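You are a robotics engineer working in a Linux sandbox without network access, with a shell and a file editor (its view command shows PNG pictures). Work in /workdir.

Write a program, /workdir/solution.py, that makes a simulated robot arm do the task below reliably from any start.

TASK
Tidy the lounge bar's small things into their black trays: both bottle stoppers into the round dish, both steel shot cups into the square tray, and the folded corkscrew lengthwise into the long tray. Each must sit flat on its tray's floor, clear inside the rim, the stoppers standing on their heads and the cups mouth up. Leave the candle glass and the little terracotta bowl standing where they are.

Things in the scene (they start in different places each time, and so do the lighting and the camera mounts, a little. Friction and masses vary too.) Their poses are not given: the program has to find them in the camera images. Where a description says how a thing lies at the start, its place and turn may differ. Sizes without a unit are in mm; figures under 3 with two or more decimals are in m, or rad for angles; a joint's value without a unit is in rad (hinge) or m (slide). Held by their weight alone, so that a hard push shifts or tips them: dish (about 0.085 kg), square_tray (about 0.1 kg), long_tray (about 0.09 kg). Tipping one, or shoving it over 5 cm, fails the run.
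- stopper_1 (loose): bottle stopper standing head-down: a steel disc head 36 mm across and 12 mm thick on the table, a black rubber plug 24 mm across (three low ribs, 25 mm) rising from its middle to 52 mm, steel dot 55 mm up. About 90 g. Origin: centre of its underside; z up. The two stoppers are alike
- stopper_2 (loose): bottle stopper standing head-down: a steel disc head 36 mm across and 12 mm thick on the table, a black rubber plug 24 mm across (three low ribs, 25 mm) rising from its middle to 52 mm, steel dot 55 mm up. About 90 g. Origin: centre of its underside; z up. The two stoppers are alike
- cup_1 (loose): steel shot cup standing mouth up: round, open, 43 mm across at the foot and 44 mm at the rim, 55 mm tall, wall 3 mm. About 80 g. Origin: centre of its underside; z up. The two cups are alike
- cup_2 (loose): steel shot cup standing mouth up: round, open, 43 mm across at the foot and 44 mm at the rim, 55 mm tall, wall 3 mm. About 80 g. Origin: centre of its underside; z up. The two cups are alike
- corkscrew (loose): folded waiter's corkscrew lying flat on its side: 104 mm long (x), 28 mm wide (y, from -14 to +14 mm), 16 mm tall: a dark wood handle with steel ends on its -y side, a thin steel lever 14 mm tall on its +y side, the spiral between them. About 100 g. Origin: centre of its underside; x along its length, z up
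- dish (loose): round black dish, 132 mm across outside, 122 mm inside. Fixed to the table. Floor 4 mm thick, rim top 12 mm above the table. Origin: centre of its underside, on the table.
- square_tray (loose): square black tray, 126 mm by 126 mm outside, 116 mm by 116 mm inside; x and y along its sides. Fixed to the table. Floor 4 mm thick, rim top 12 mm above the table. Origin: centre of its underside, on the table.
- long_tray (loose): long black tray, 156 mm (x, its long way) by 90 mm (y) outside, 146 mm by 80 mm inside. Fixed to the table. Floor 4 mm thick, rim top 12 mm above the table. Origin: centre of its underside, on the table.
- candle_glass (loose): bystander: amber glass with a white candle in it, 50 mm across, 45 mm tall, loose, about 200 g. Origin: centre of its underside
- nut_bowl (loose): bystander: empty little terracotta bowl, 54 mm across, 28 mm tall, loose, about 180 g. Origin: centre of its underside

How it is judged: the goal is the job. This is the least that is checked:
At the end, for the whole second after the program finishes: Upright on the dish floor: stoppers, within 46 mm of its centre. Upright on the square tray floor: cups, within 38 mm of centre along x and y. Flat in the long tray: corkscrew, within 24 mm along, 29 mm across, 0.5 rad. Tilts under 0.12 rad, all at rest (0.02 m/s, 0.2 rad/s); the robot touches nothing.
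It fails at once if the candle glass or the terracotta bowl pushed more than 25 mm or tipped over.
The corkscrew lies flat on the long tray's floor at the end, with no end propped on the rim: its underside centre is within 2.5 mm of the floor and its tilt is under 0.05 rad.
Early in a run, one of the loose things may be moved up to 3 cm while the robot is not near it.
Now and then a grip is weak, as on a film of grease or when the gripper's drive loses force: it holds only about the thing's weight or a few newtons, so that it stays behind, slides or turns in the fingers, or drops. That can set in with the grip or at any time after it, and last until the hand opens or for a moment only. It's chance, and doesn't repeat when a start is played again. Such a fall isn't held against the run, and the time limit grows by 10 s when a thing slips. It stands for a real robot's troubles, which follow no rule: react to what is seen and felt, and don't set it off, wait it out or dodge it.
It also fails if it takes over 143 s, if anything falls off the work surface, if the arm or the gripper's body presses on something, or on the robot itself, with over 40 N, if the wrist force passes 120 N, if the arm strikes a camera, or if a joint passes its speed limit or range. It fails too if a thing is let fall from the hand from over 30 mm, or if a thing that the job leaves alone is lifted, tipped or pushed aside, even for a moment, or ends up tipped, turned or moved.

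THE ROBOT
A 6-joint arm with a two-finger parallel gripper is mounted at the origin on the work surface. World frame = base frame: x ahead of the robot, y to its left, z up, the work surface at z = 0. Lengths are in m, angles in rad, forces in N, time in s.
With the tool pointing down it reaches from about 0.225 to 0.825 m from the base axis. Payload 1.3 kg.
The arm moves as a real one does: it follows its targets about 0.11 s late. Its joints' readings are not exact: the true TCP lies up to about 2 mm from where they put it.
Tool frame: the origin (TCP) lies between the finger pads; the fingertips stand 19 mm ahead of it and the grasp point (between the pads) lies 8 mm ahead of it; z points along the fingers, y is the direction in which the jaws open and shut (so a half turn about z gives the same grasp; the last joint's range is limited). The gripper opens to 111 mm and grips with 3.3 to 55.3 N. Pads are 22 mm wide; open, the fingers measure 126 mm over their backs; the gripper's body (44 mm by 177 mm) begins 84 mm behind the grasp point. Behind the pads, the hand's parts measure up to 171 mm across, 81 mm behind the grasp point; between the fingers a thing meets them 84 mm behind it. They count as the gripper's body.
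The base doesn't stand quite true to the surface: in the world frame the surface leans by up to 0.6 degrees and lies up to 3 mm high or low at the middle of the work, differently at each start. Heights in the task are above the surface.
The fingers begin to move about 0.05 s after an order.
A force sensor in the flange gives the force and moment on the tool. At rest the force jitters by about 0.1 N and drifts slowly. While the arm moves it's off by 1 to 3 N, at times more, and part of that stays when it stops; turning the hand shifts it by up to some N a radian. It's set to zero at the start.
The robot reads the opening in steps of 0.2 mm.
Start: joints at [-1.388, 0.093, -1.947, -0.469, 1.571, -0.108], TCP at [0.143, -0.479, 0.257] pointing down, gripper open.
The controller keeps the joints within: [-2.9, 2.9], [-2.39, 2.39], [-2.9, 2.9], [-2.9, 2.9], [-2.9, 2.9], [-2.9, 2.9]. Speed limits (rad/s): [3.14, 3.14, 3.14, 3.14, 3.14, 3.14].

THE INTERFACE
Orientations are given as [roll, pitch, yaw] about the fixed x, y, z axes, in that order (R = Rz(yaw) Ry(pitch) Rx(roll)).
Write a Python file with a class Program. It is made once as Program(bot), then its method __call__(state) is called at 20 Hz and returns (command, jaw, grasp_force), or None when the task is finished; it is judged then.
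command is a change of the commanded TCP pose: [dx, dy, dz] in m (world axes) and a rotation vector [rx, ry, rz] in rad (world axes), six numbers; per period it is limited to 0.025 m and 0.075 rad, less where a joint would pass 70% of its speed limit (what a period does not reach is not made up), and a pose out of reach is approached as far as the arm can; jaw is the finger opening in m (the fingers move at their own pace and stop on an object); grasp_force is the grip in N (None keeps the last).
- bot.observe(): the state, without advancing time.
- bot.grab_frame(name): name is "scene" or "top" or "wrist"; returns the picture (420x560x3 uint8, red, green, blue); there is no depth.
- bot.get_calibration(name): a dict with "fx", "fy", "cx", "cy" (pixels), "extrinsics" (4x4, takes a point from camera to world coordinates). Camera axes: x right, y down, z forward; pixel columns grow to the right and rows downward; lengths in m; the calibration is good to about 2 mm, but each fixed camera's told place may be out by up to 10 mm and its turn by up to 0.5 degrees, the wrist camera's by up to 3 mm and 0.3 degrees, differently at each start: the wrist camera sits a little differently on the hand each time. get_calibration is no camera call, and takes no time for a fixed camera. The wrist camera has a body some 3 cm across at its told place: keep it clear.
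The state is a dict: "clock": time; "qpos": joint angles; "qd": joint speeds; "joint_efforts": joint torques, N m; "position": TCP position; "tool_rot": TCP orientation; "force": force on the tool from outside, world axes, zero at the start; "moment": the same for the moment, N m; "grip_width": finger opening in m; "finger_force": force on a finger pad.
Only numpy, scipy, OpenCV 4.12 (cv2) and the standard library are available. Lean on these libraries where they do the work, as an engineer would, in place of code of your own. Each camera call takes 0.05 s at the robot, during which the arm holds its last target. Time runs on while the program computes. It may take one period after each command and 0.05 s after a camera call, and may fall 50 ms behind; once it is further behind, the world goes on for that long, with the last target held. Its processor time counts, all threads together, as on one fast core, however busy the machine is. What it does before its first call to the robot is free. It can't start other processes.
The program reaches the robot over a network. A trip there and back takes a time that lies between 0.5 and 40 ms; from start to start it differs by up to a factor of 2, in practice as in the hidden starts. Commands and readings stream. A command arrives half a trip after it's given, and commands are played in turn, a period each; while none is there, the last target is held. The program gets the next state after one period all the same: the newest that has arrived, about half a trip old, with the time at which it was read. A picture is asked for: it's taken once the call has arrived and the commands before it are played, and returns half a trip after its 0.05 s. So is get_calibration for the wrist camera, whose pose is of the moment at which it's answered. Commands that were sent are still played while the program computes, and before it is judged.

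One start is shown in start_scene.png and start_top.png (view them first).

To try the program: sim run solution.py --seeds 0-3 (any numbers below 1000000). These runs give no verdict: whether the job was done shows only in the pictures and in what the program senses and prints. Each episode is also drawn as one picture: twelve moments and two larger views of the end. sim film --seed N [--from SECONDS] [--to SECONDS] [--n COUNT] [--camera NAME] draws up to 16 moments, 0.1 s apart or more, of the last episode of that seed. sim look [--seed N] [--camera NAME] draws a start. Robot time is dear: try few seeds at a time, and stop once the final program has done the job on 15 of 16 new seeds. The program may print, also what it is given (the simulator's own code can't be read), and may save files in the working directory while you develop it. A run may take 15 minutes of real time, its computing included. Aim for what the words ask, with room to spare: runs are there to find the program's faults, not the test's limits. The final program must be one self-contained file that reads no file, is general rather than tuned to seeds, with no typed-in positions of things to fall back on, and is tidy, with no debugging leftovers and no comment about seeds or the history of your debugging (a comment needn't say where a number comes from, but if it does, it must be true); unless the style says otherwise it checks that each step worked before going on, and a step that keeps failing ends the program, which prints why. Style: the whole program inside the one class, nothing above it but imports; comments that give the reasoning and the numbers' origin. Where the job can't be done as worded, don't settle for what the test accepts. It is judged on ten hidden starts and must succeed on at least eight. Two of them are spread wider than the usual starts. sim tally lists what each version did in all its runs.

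```bash
cd /workdir; ls -la; sim --help; nproc; python3 -c "import cv2,scipy;print(cv2.__version__,scipy.__version__)"
```

View /workdir/start_scene.png

View /workdir/start_top.png

```text
total 640
drwxr-xr-x  3 agent agent   4096 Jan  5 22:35 .
drwxr-xr-x 23 root  root    4096 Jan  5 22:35 ..
drwxr-xr-x  2 agent agent   4096 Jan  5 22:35 pics
-rw-r--r--  1 agent agent 343243 Jan  1  1970 start_scene.png
-rw-r--r--  1 agent agent 297763 Jan  1  1970 start_top.png
usage: sim [-h] {run,look,film,tally} ...

positional arguments:
  {run,look,film,tally}

options:
  -h, --help            show this help message and exit
4
4.12.0 1.16.1
```

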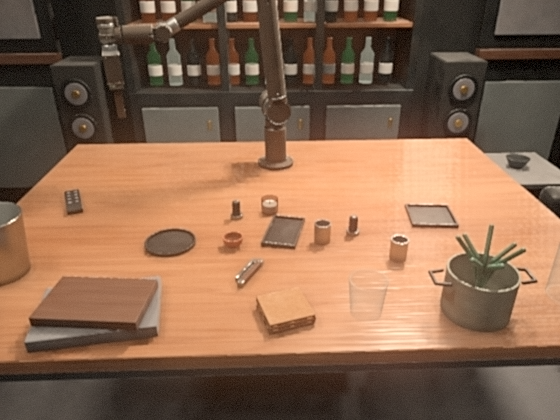

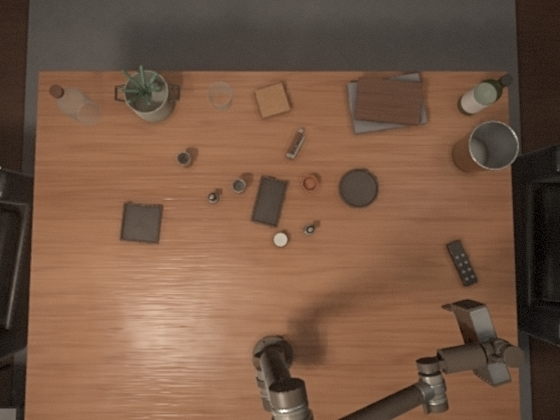

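```bash
cd /workdir; for c in run look film tally; do sim $c --help; done; sim tally; time sim look --seed 1; ls -la pics
```

```text
usage: sim run [-h] [--seeds SEEDS] [--film] program

positional arguments:
  program

options:
  -h, --help     show this help message and exit
  --seeds SEEDS
  --film
usage: sim look [-h] [--seed SEED] [--camera CAMERA]

options:
  -h, --help       show this help message and exit
  --seed SEED
  --camera CAMERA
usage: sim film [-h] [--seed SEED] [--from START] [--to STOP] [--n N]
                [--camera CAMERA]

options:
  -h, --help       show this help message and exit
  --seed SEED
  --from START
  --to STOP
  --n N
  --camera CAMERA
usage: sim tally [-h] [program]

positional arguments:
  program

options:
  -h, --help  show this help message and exit
no runs yet
picture: /workdir/pics/look_1.png
total 360
drwxr-xr-x 2 agent agent   4096 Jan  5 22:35 .
drwxr-xr-x 3 agent agent   4096 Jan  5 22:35 ..
-rw-r--r-- 1 agent agent 356412 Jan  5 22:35 look_1.png

real	0m1.585s
user	0m0.024s
sys	0m0.004s
```

```bash
cd /workdir; mkdir -p looks; for s in $(seq 0 23); do for c in top scene; do p=$(sim look --seed $s --camera $c | awk '{print $2}'); cp $p looks/${c}_$s.png; done; done; sim look --seed 0 --camera wrist; python3 -c "
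import cv2,numpy as np
for c in ['top','scene']:
  for k in range(2):
    im=[cv2.imread(f'looks/{c}_{s}.png') for s in range(12*k,12*k+12)]
    print(im[0].shape)
    cv2.imwrite(f'm_{c}{k}.png',np.vstack([np.hstack(im[i*3:i*3+3]) for i in range(4)]))
"; ls pics
```

View /workdir/m_top0.png

View /workdir/m_scene0.png

View /workdir/m_top1.png

```text
picture: /workdir/pics/look_50.png
(420, 560, 3)
(420, 560, 3)
(420, 560, 3)
(420, 560, 3)
look_1.png
look_10.png
look_11.png
look_12.png
look_13.png
look_14.png
look_15.png
look_16.png
look_17.png
look_18.png
look_19.png
look_2.png
look_20.png
look_21.png
look_22.png
look_23.png
look_24.png
look_25.png
look_26.png
look_27.png
look_28.png
look_29.png
look_3.png
look_30.png
look_31.png
look_32.png
look_33.png
look_34.png
look_35.png
look_36.png
look_37.png
look_38.png
look_39.png
look_4.png
look_40.png
look_41.png
look_42.png
look_43.png
look_44.png
look_45.png
look_46.png
look_47.png
look_48.png
look_49.png
look_5.png
look_50.png
look_6.png
look_7.png
look_8.png
look_9.png
```

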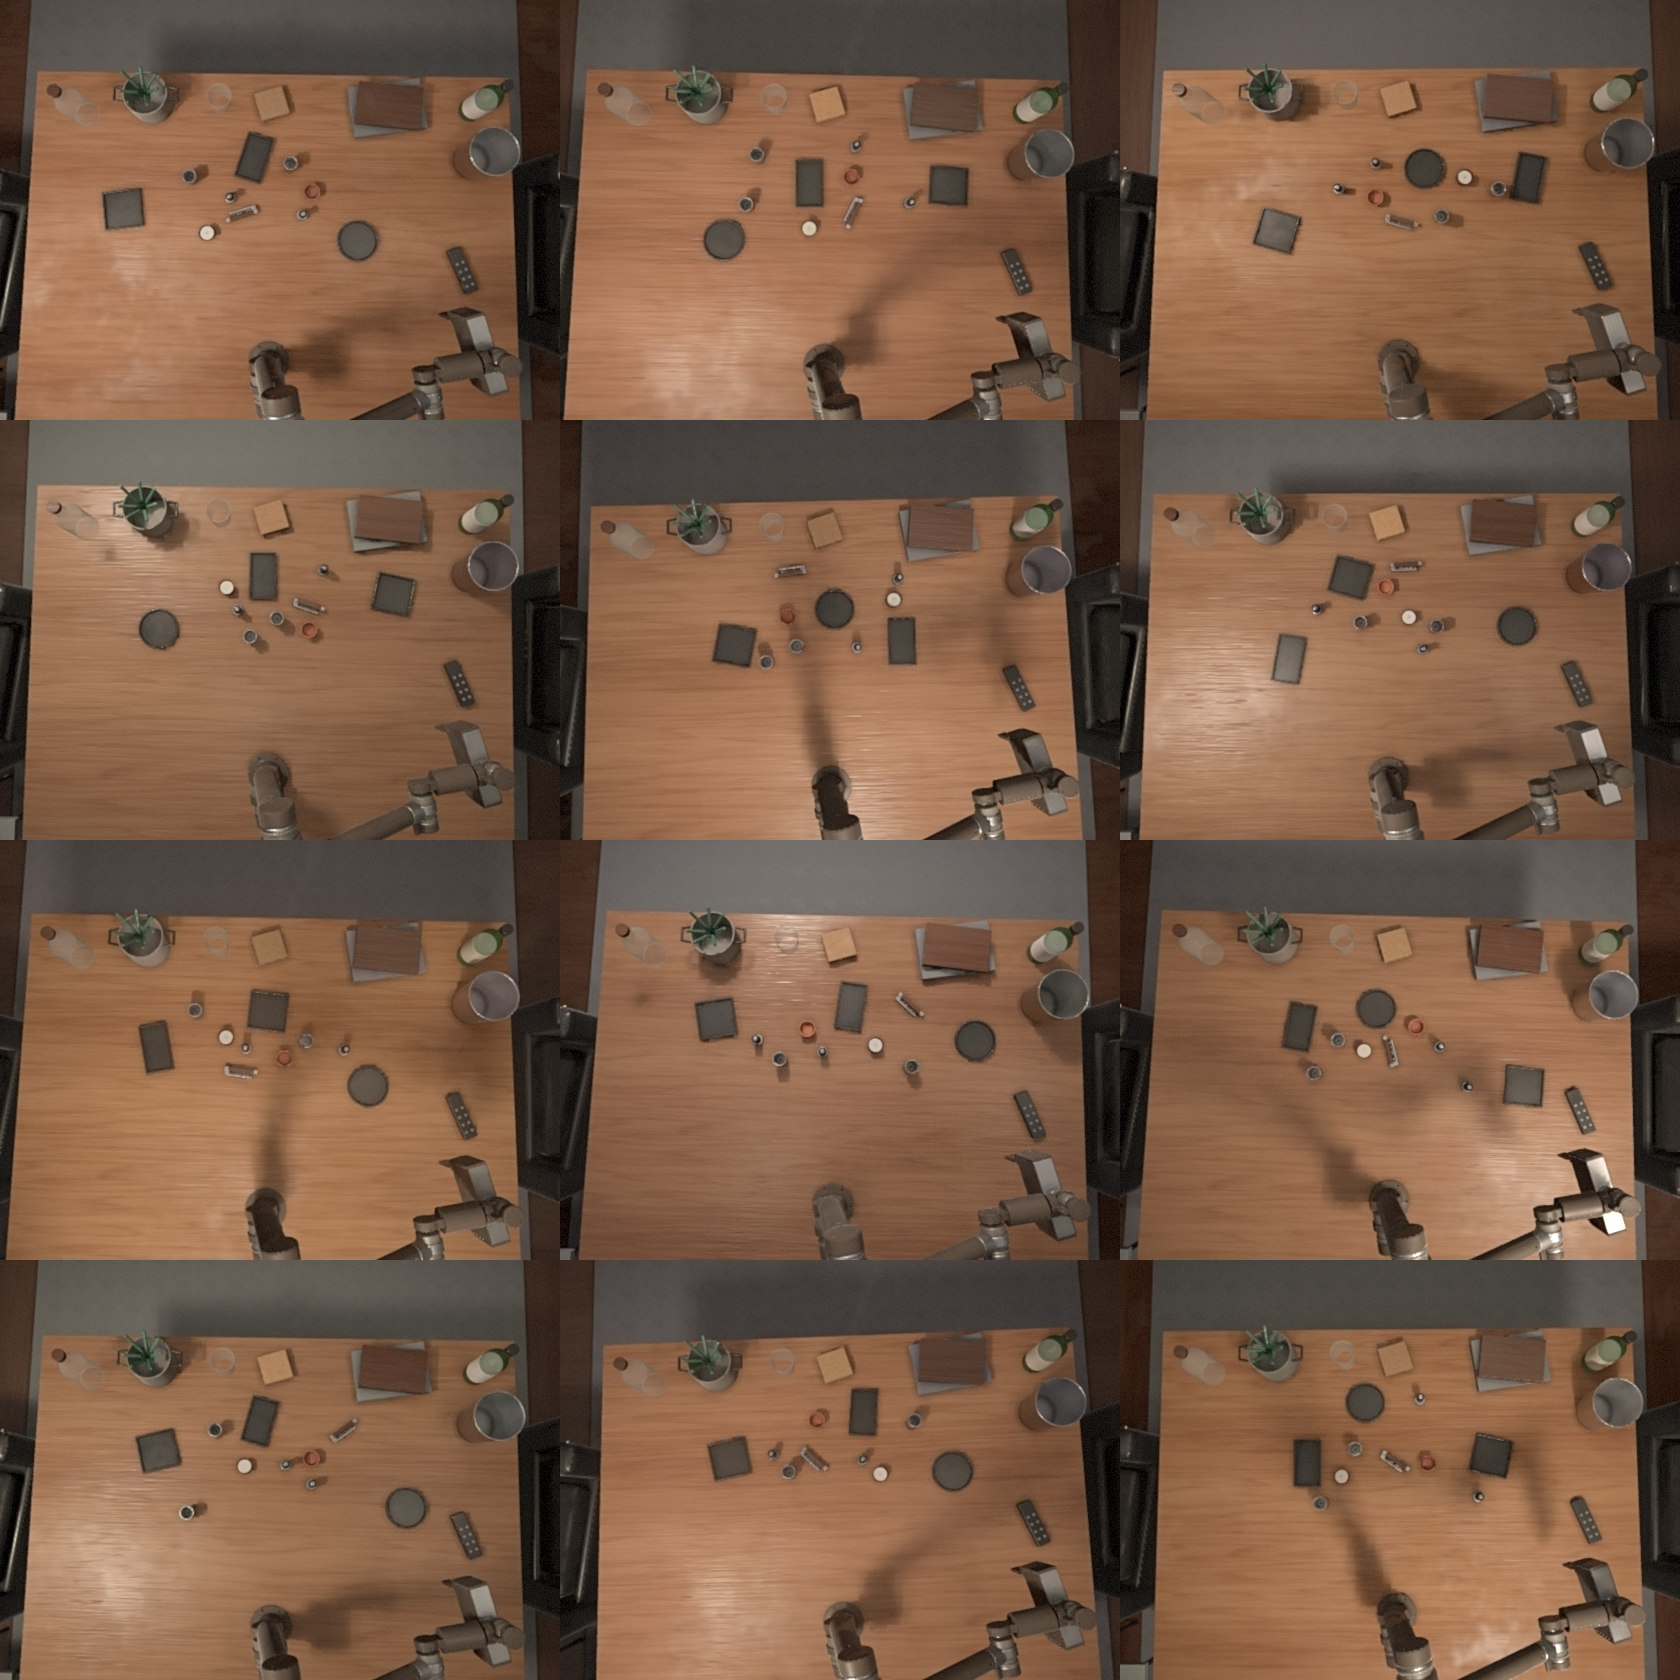

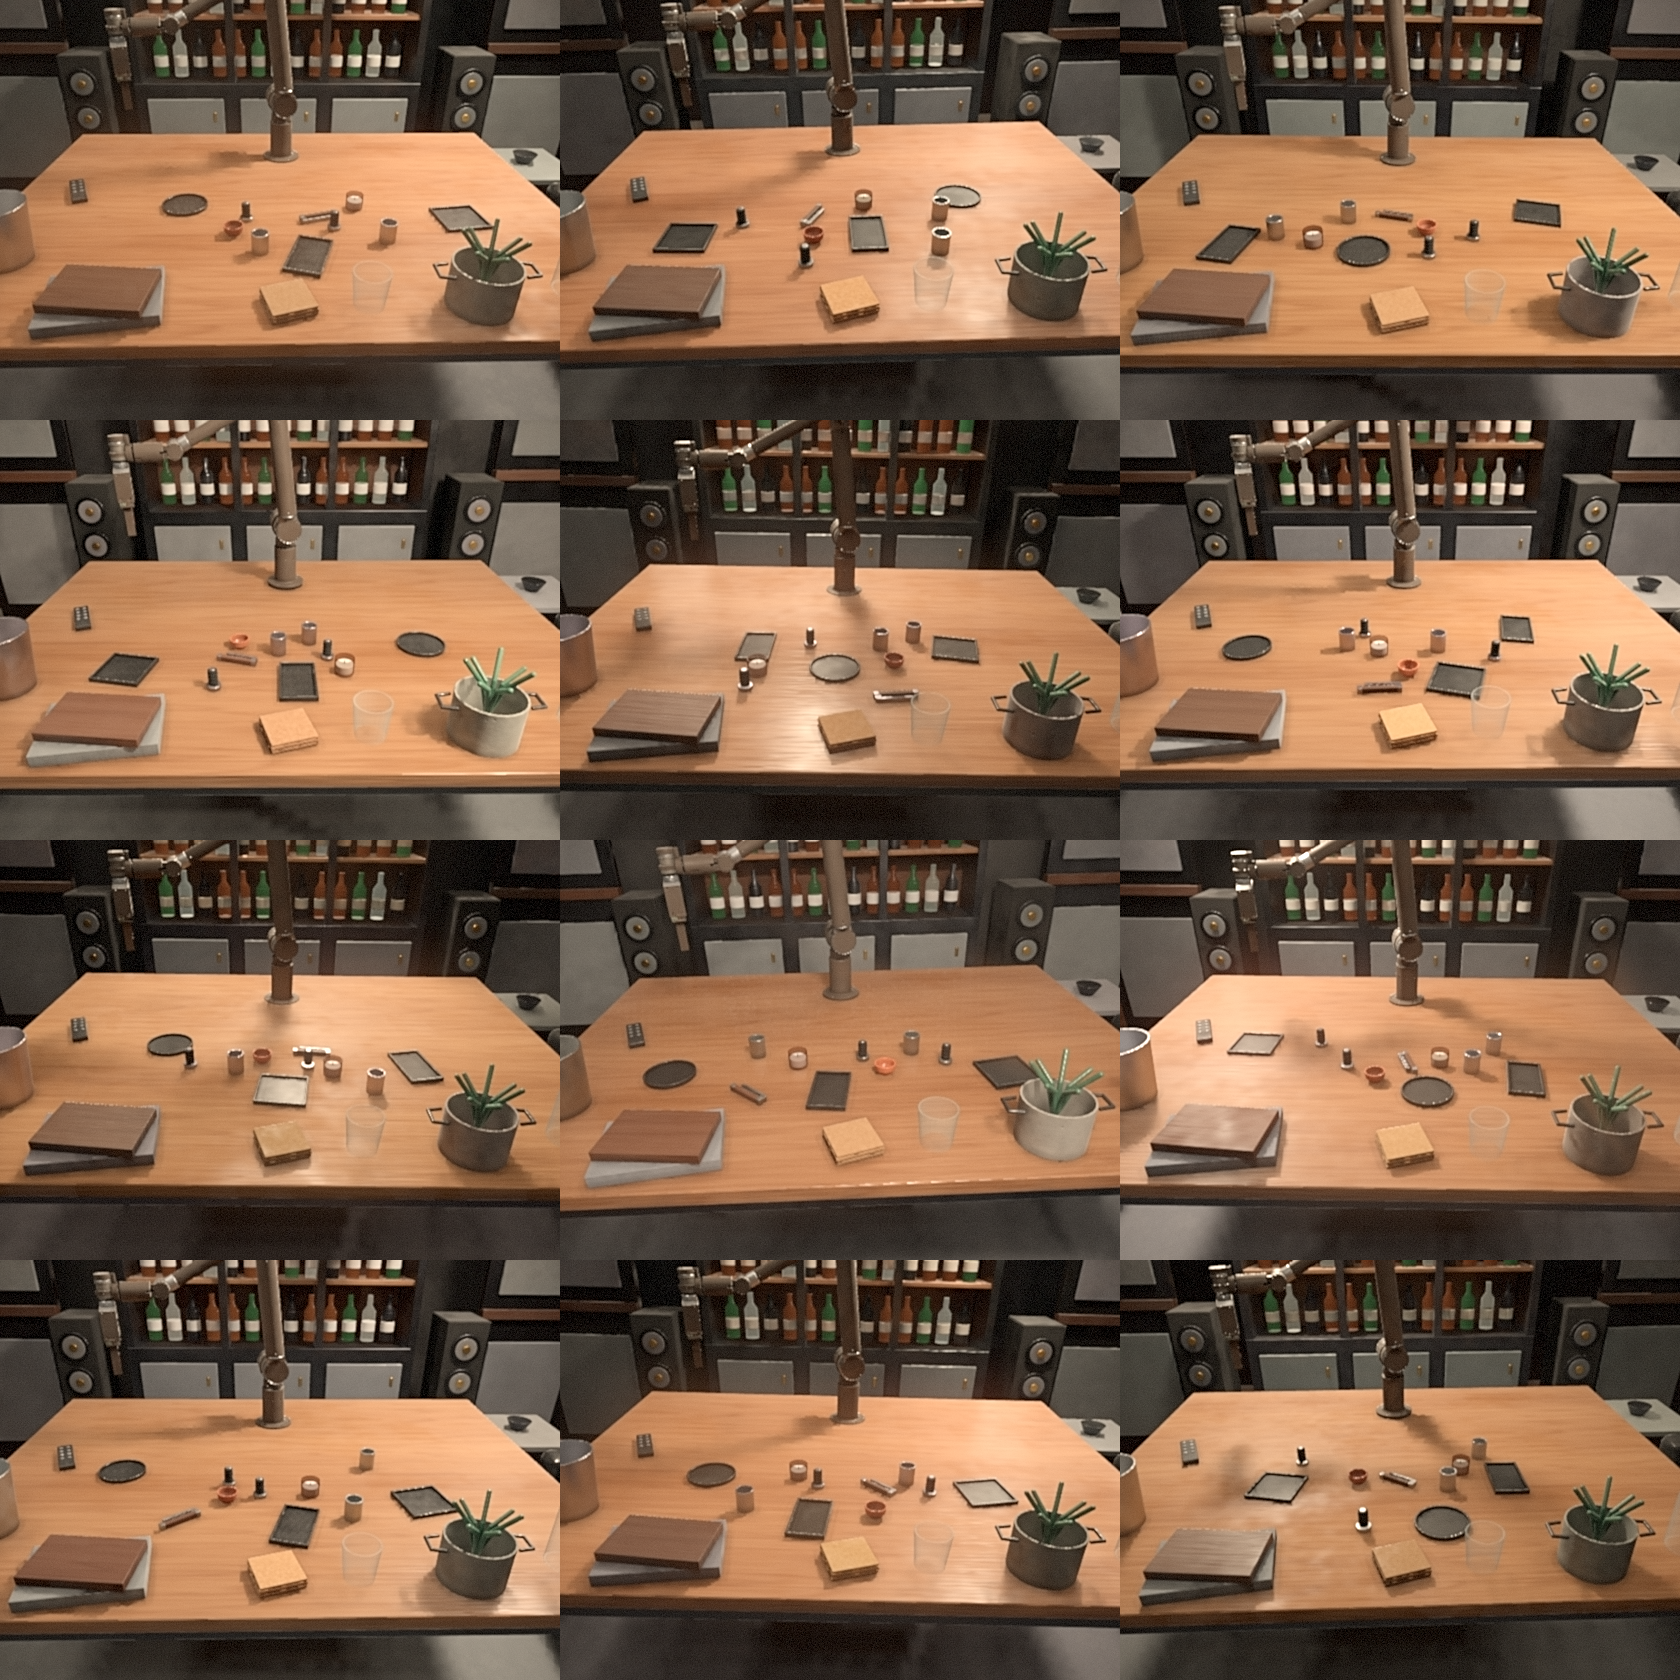

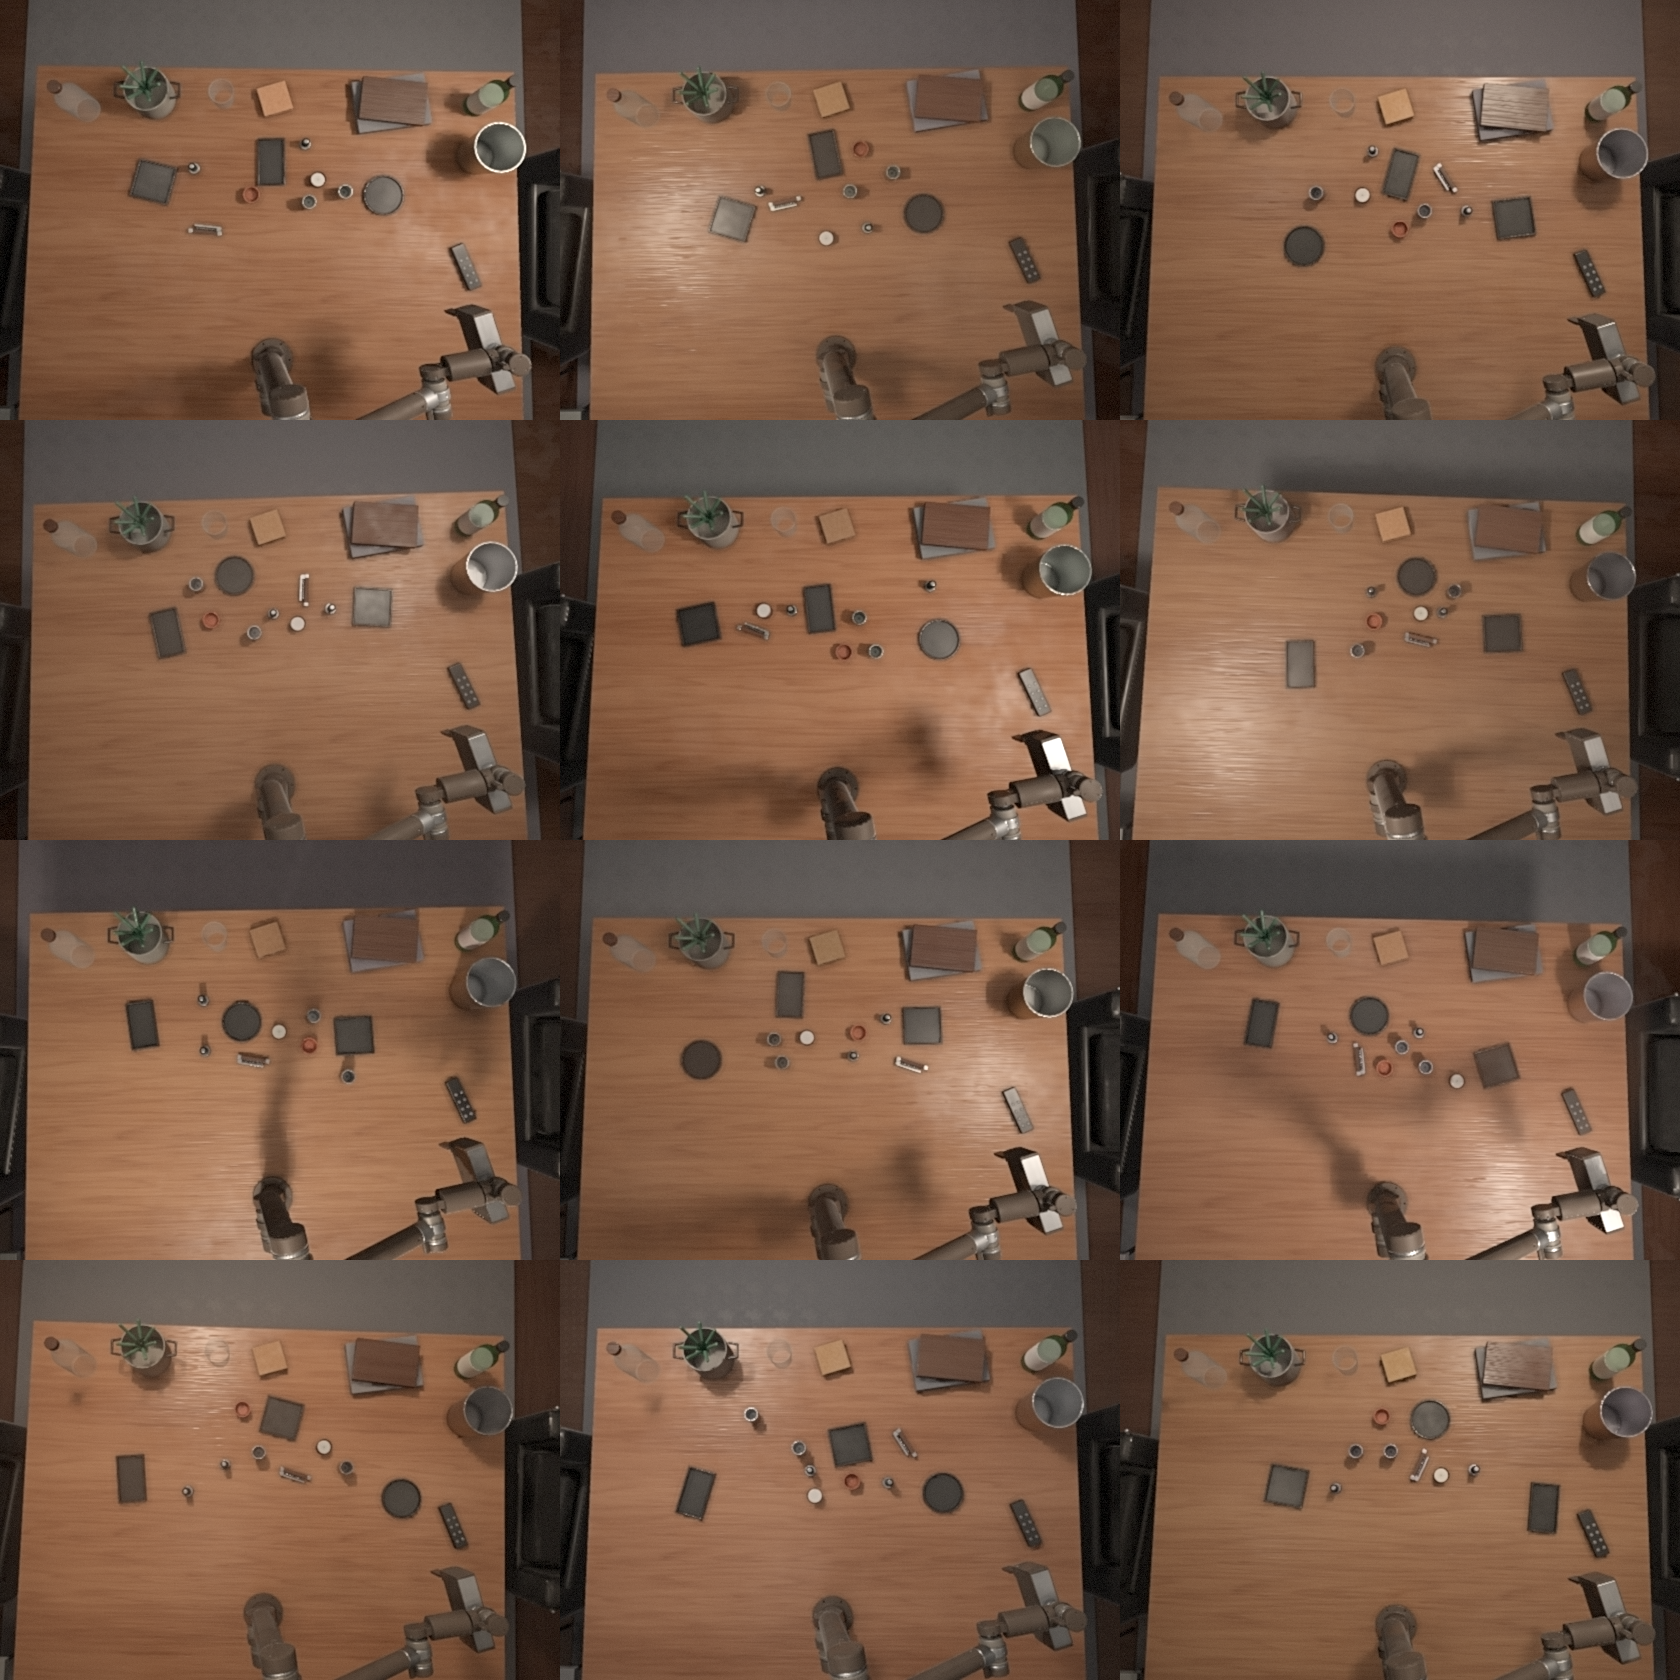

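```bash
cd /workdir; mkdir -p data; cat > probe0.py <<'E'
import numpy as np, pickle
np.set_printoptions(precision=4,suppress=True)
class Program:
    def __init__(s,bot):
        s.bot=bot
    def __call__(s,st):
        print(st)
        for n in ['scene','top','wrist']:
            print(n,s.bot.get_calibration(n))
        return None
E
sim run probe0.py --seeds 0
```

View /workdir/pics/look_50.png

```text
seed 0: ran (1.31 s)
  peaks (forces smoothed over 0.04 s; joint_speed as a share of its limit): {'wrist_N': 0.57, 'joint_speed': 0.01}
  printed:
    {'clock': 0.0, 'qpos': array([-1.3871,  0.1044, -1.9483, -0.4588,  1.5727, -0.1076]), 'qd': array([ 0.0025, -0.0137,  0.0254, -0.0346,  0.004 , -0.0007]), 'joint_efforts': array([ -0.0125, -10.6751,  11.5174,  -1.8659,  -0.0013,   0.0031]), 'position': array([ 0.1436, -0.4769,  0.2496]), 'tool_rot': array([-3.1372,  0.0227, -1.2794]), 'force': array([0., 0., 0.]), 'moment': array([-0.0001, -0.0011,  0.0006]), 'finger_force': 0.0, 'grip_width': 0.1111}
    scene {'fx': 475.2070995740592, 'fy': 475.2070995740592, 'cx': 283.7318582150829, 'cy': 214.01633714943722, 'extrinsics': array([[ 0.0244,  0.4741, -0.8801,  1.6163],
           [ 0.9996,  0.0021,  0.0289, -0.0364],
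           [ 0.0156, -0.8805, -0.4739,  0.6456],
           [ 0.    ,  0.    ,  0.    ,  1.    ]])}
    top {'fx': 405.3063429079118, 'fy': 405.3063429079118, 'cx': 269.09428707169013, 'cy': 206.1630410941754, 'extrinsics': array([[ 0.0083, -0.9968,  0.0801,  0.3926],
           [-0.9999, -0.0077,  0.007 , -0.0048],
           [-0.0064, -0.0802, -0.9968,  1.3379],
           [ 0.    ,  0.    ,  0.    ,  1.    ]])}
    wrist {'fx': 322.11647887777957, 'fy': 322.11647887777957, 'cx': 280.54244627626315, 'cy': 210.77159781600704, 'extrinsics': array([[-0.9577, -0.2746, -0.0859,  0.1529],
           [-0.2877,  0.9097,  0.2995, -0.5639],
           [-0.0041,  0.3115, -0.9502,  0.3936],
           [ 0.    ,  0.    ,  0.    ,  1.    ]])}
1 run
```

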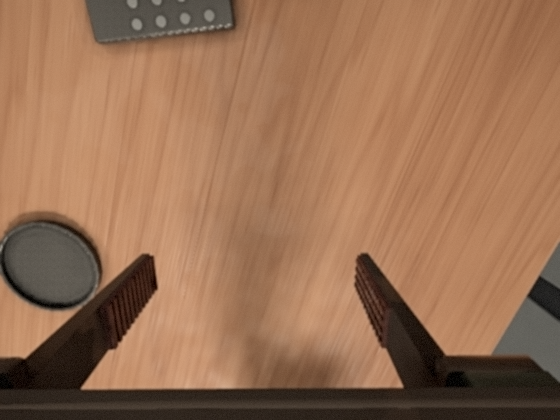

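```bash
cd /workdir; cat > probe1.py <<'E'
import numpy as np, pickle, time
from scipy.spatial.transform import Rotation as R
np.set_printoptions(precision=4,suppress=True)
class Program:
    def __init__(s,bot):
        s.bot=bot; s.g=None; s.log=[]; s.pics=[]; s.jaw=0.111
    def __call__(s,st):
        s.st=st
        if s.g is None:
            s.p=np.array(st['position']); s.r=R.from_euler('xyz',st['tool_rot']); s.g=s.run()
        s.log.append((st,s.p.copy(),s.r.as_euler('xyz')))
        return next(s.g,None)
    def move(s,p,yaw,v=0.35):
        p0,r0=s.p.copy(),s.r; r=R.from_euler('xyz',[np.pi,0,yaw]); rv=(r*r0.inv()).as_rotvec()
        T=max(1.6*np.linalg.norm(p-p0)/v,1.6*np.linalg.norm(rv)/1.3,0.5); n=int(T/0.05)+1
        for i in range(1,n+1):
            u=(1-np.cos(np.pi*i/n))/2
            pn=p0+u*(p-p0); rn=R.from_rotvec(u*rv)*r0
            c=np.r_[pn-s.p,(rn*s.r.inv()).as_rotvec()]; s.p,s.r=pn,rn
            yield c,s.jaw,20
        for i in range(8): yield np.zeros(6),s.jaw,20
        print(round(s.st['clock'],2),s.st['position']-s.p,(R.from_euler('xyz',s.st['tool_rot'])*s.r.inv()).as_rotvec(),s.st['force'],s.st['qpos'])
    def pic(s,n):
        s.pics.append((n,s.bot.grab_frame(n),s.bot.get_calibration(n),s.bot.observe()))
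    def run(s):
        s.pic('top'); s.pic('scene')
        for a,r,z in [(-.62,.5,.25),(0,.48,.25),(.62,.5,.25),(.3,.5,.12),(0,.5,.12),(-.3,.5,.12)]:
            yield from s.move(np.array([r*np.cos(a),r*np.sin(a),z]),a)
            s.pic('wrist')
        s.pic('top'); s.pic('scene')
        s.jaw=0.03
        for i in range(20): yield np.zeros(6),s.jaw,20
        s.pic('wrist')
        pickle.dump((s.pics,s.log),open('data/p1_%d.pkl'%int(s.pics[0][2]['fx']*1000),'wb'))
        print(int(s.pics[0][2]['fx']*1000))
E
sim run probe1.py --seeds 13; sim run probe1.py --seeds 22; ls data
cat > show.py <<'E'
import pickle,sys,cv2,numpy as np
pics,log=pickle.load(open(sys.argv[1],'rb'))
im=[p[1][...,::-1] for p in pics[2:]]
while len(im)%3: im.append(im[0]*0)
cv2.imwrite(sys.argv[2],np.vstack([np.hstack(im[i:i+3]) for i in range(0,len(im),3)]))
E
i=0; for f in data/p1*; do python3 show.py $f v$i.png; i=$((i+1)); done
```

View /workdir/v0.png

View /workdir/v1.png

```text
seed 13: ran (12.18 s)
  peaks (forces smoothed over 0.04 s; joint_speed as a share of its limit): {'wrist_N': 2.72, 'joint_speed': 0.23}
  printed:
    2.02 [ 0.0022 -0.0004  0.0078] [-0.0141 -0.0175  0.0052] [ 0.3535 -1.4667 -0.0811] [-0.7258  0.0909 -1.9604 -0.503   1.5719 -0.111 ]
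    3.91 [ 0.0019 -0.0012  0.008 ] [ 0.0006 -0.0242  0.0018] [ 1.5376 -2.9771 -0.019 ] [-0.1156  0.0422 -2.0137 -0.5091  1.5742 -0.1174]
    5.78 [ 0.0013 -0.0009  0.0079] [ 0.0139 -0.0188  0.0035] [ 3.705  -3.0242  0.0421] [ 0.5083  0.0869 -1.965  -0.5042  1.5738 -0.1152]
    7.22 [ 0.0025 -0.0013  0.0084] [ 0.0121 -0.0224  0.0003] [ 2.6328 -3.1626  0.0344] [ 0.1857  0.3196 -2.162  -0.9351  1.5786 -0.1145]
    8.4 [ 0.0013 -0.0004  0.0076] [ 0.0035 -0.0232  0.003 ] [ 1.7099 -2.5777 -0.0231] [-0.1107  0.3203 -2.1635 -0.9357  1.5768 -0.1136]
    9.58 [ 0.0019 -0.0014  0.0079] [-0.004  -0.0235  0.0019] [ 0.8237 -2.404   0.1454] [-0.4111  0.3212 -2.1609 -0.9345  1.5765 -0.1129]
    405306
seed 13 drawn, picture: /workdir/pics/film_2_13.png
1 run
seed 22: ran (12.14 s)
  peaks (forces smoothed over 0.04 s; joint_speed as a share of its limit): {'wrist_N': 3.25, 'joint_speed': 0.26}
  printed:
    2.02 [ 0.0025 -0.0029  0.0098] [-0.0201 -0.0177  0.0059] [ 1.13   -0.2019 -0.4   ] [-0.7273  0.0914 -1.9554 -0.5026  1.5677 -0.1133]
    3.9 [ 0.0028 -0.0036  0.0102] [-0.0038 -0.0282  0.0041] [ 2.1778 -0.4082 -0.691 ] [-0.1188  0.0407 -2.0103 -0.5087  1.5704 -0.1229]
    5.78 [ 0.0023 -0.0026  0.0101] [ 0.0169 -0.0225  0.0045] [ 2.7108 -0.2247 -0.1475] [ 0.5039  0.0826 -1.9648 -0.5044  1.5748 -0.1205]
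    7.21 [ 0.0039 -0.0048  0.0107] [ 0.0097 -0.0276 -0.0006] [ 2.2829 -0.2841 -0.5503] [ 0.1796  0.3153 -2.1617 -0.9351  1.5754 -0.1197]
    8.39 [ 0.0023 -0.003   0.0099] [-0.002  -0.0273  0.0064] [ 1.7787 -0.5511 -0.4466] [-0.1135  0.3171 -2.1614 -0.9351  1.572  -0.1198]
    9.57 [ 0.0026 -0.0039  0.0101] [-0.0088 -0.0264  0.002 ] [ 1.7407 -0.3905 -0.442 ] [-0.4138  0.3189 -2.1576 -0.9333  1.5734 -0.1158]
    405306
seed 22 drawn, picture: /workdir/pics/film_3_22.png
1 run
p1_405306.pkl
```

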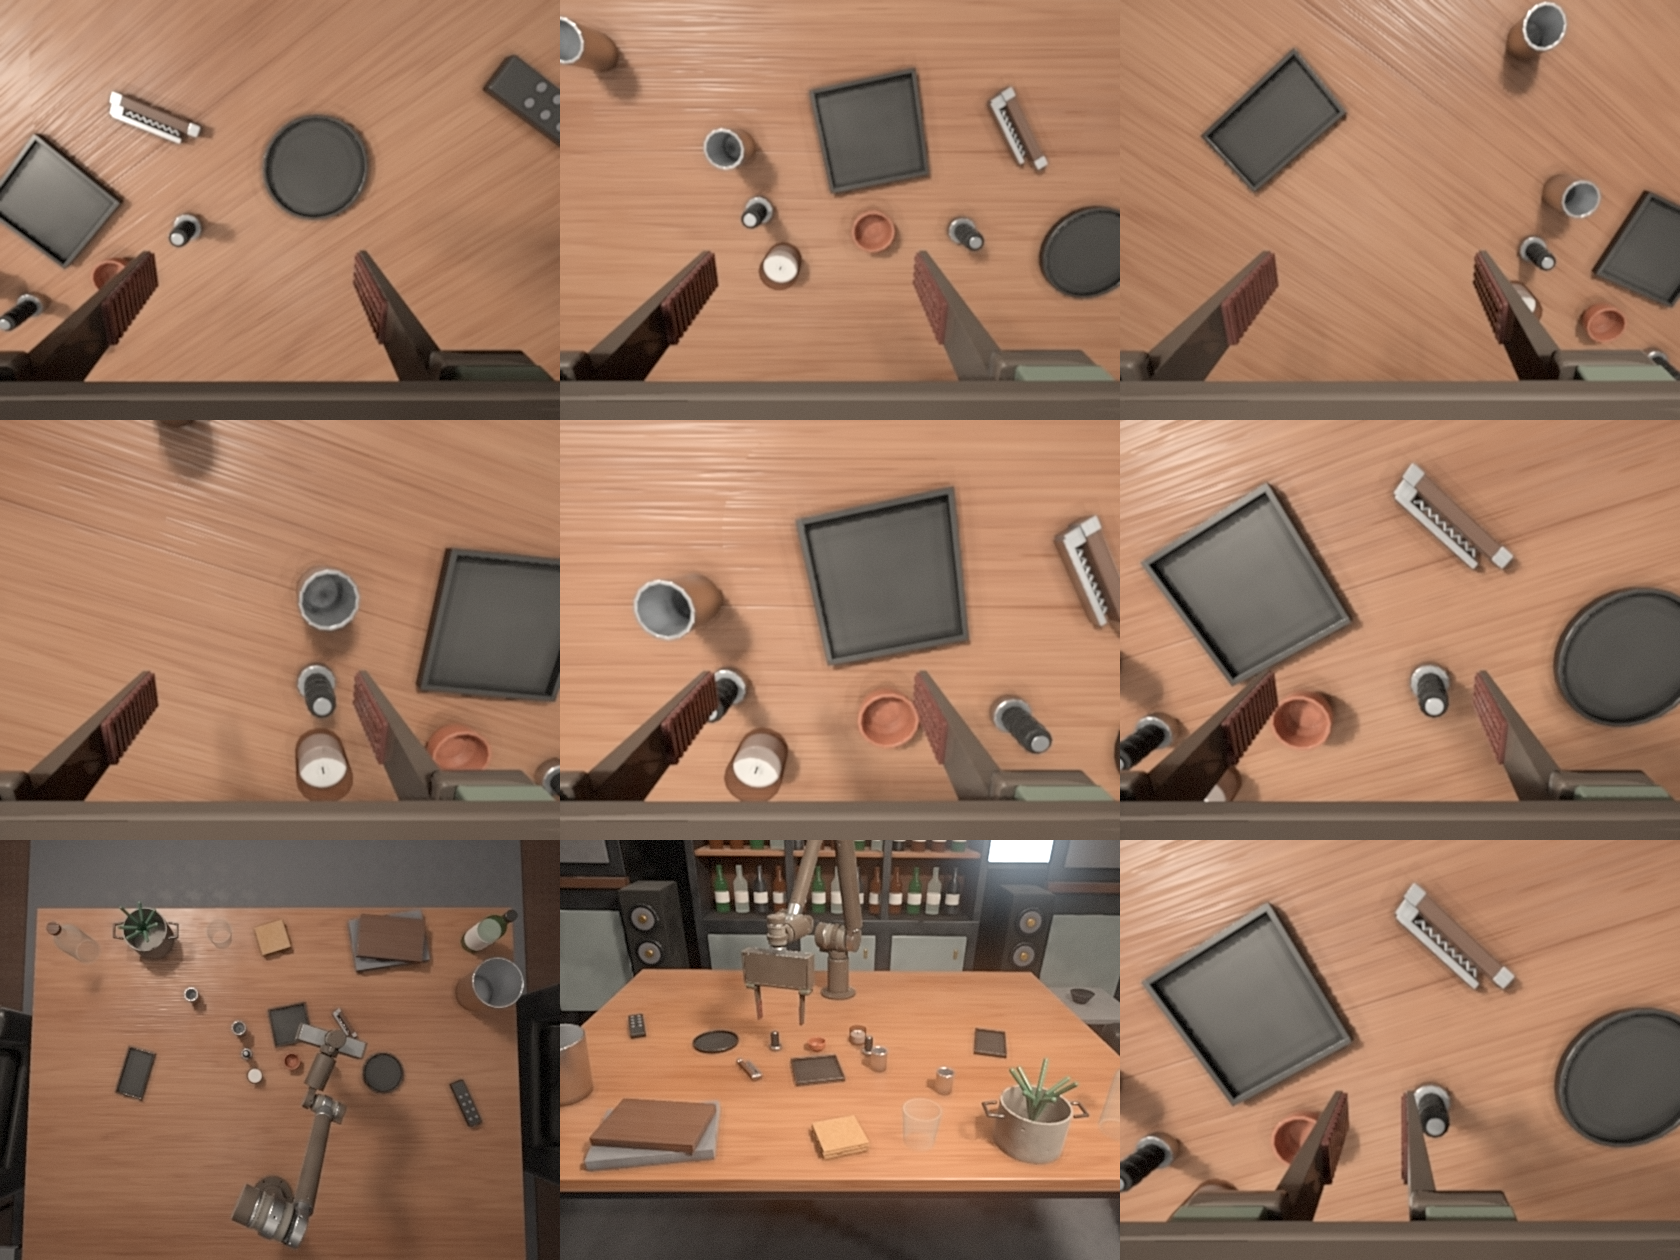

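```text
The path /workdir/v1.png does not exist. Please provide a valid path.
```

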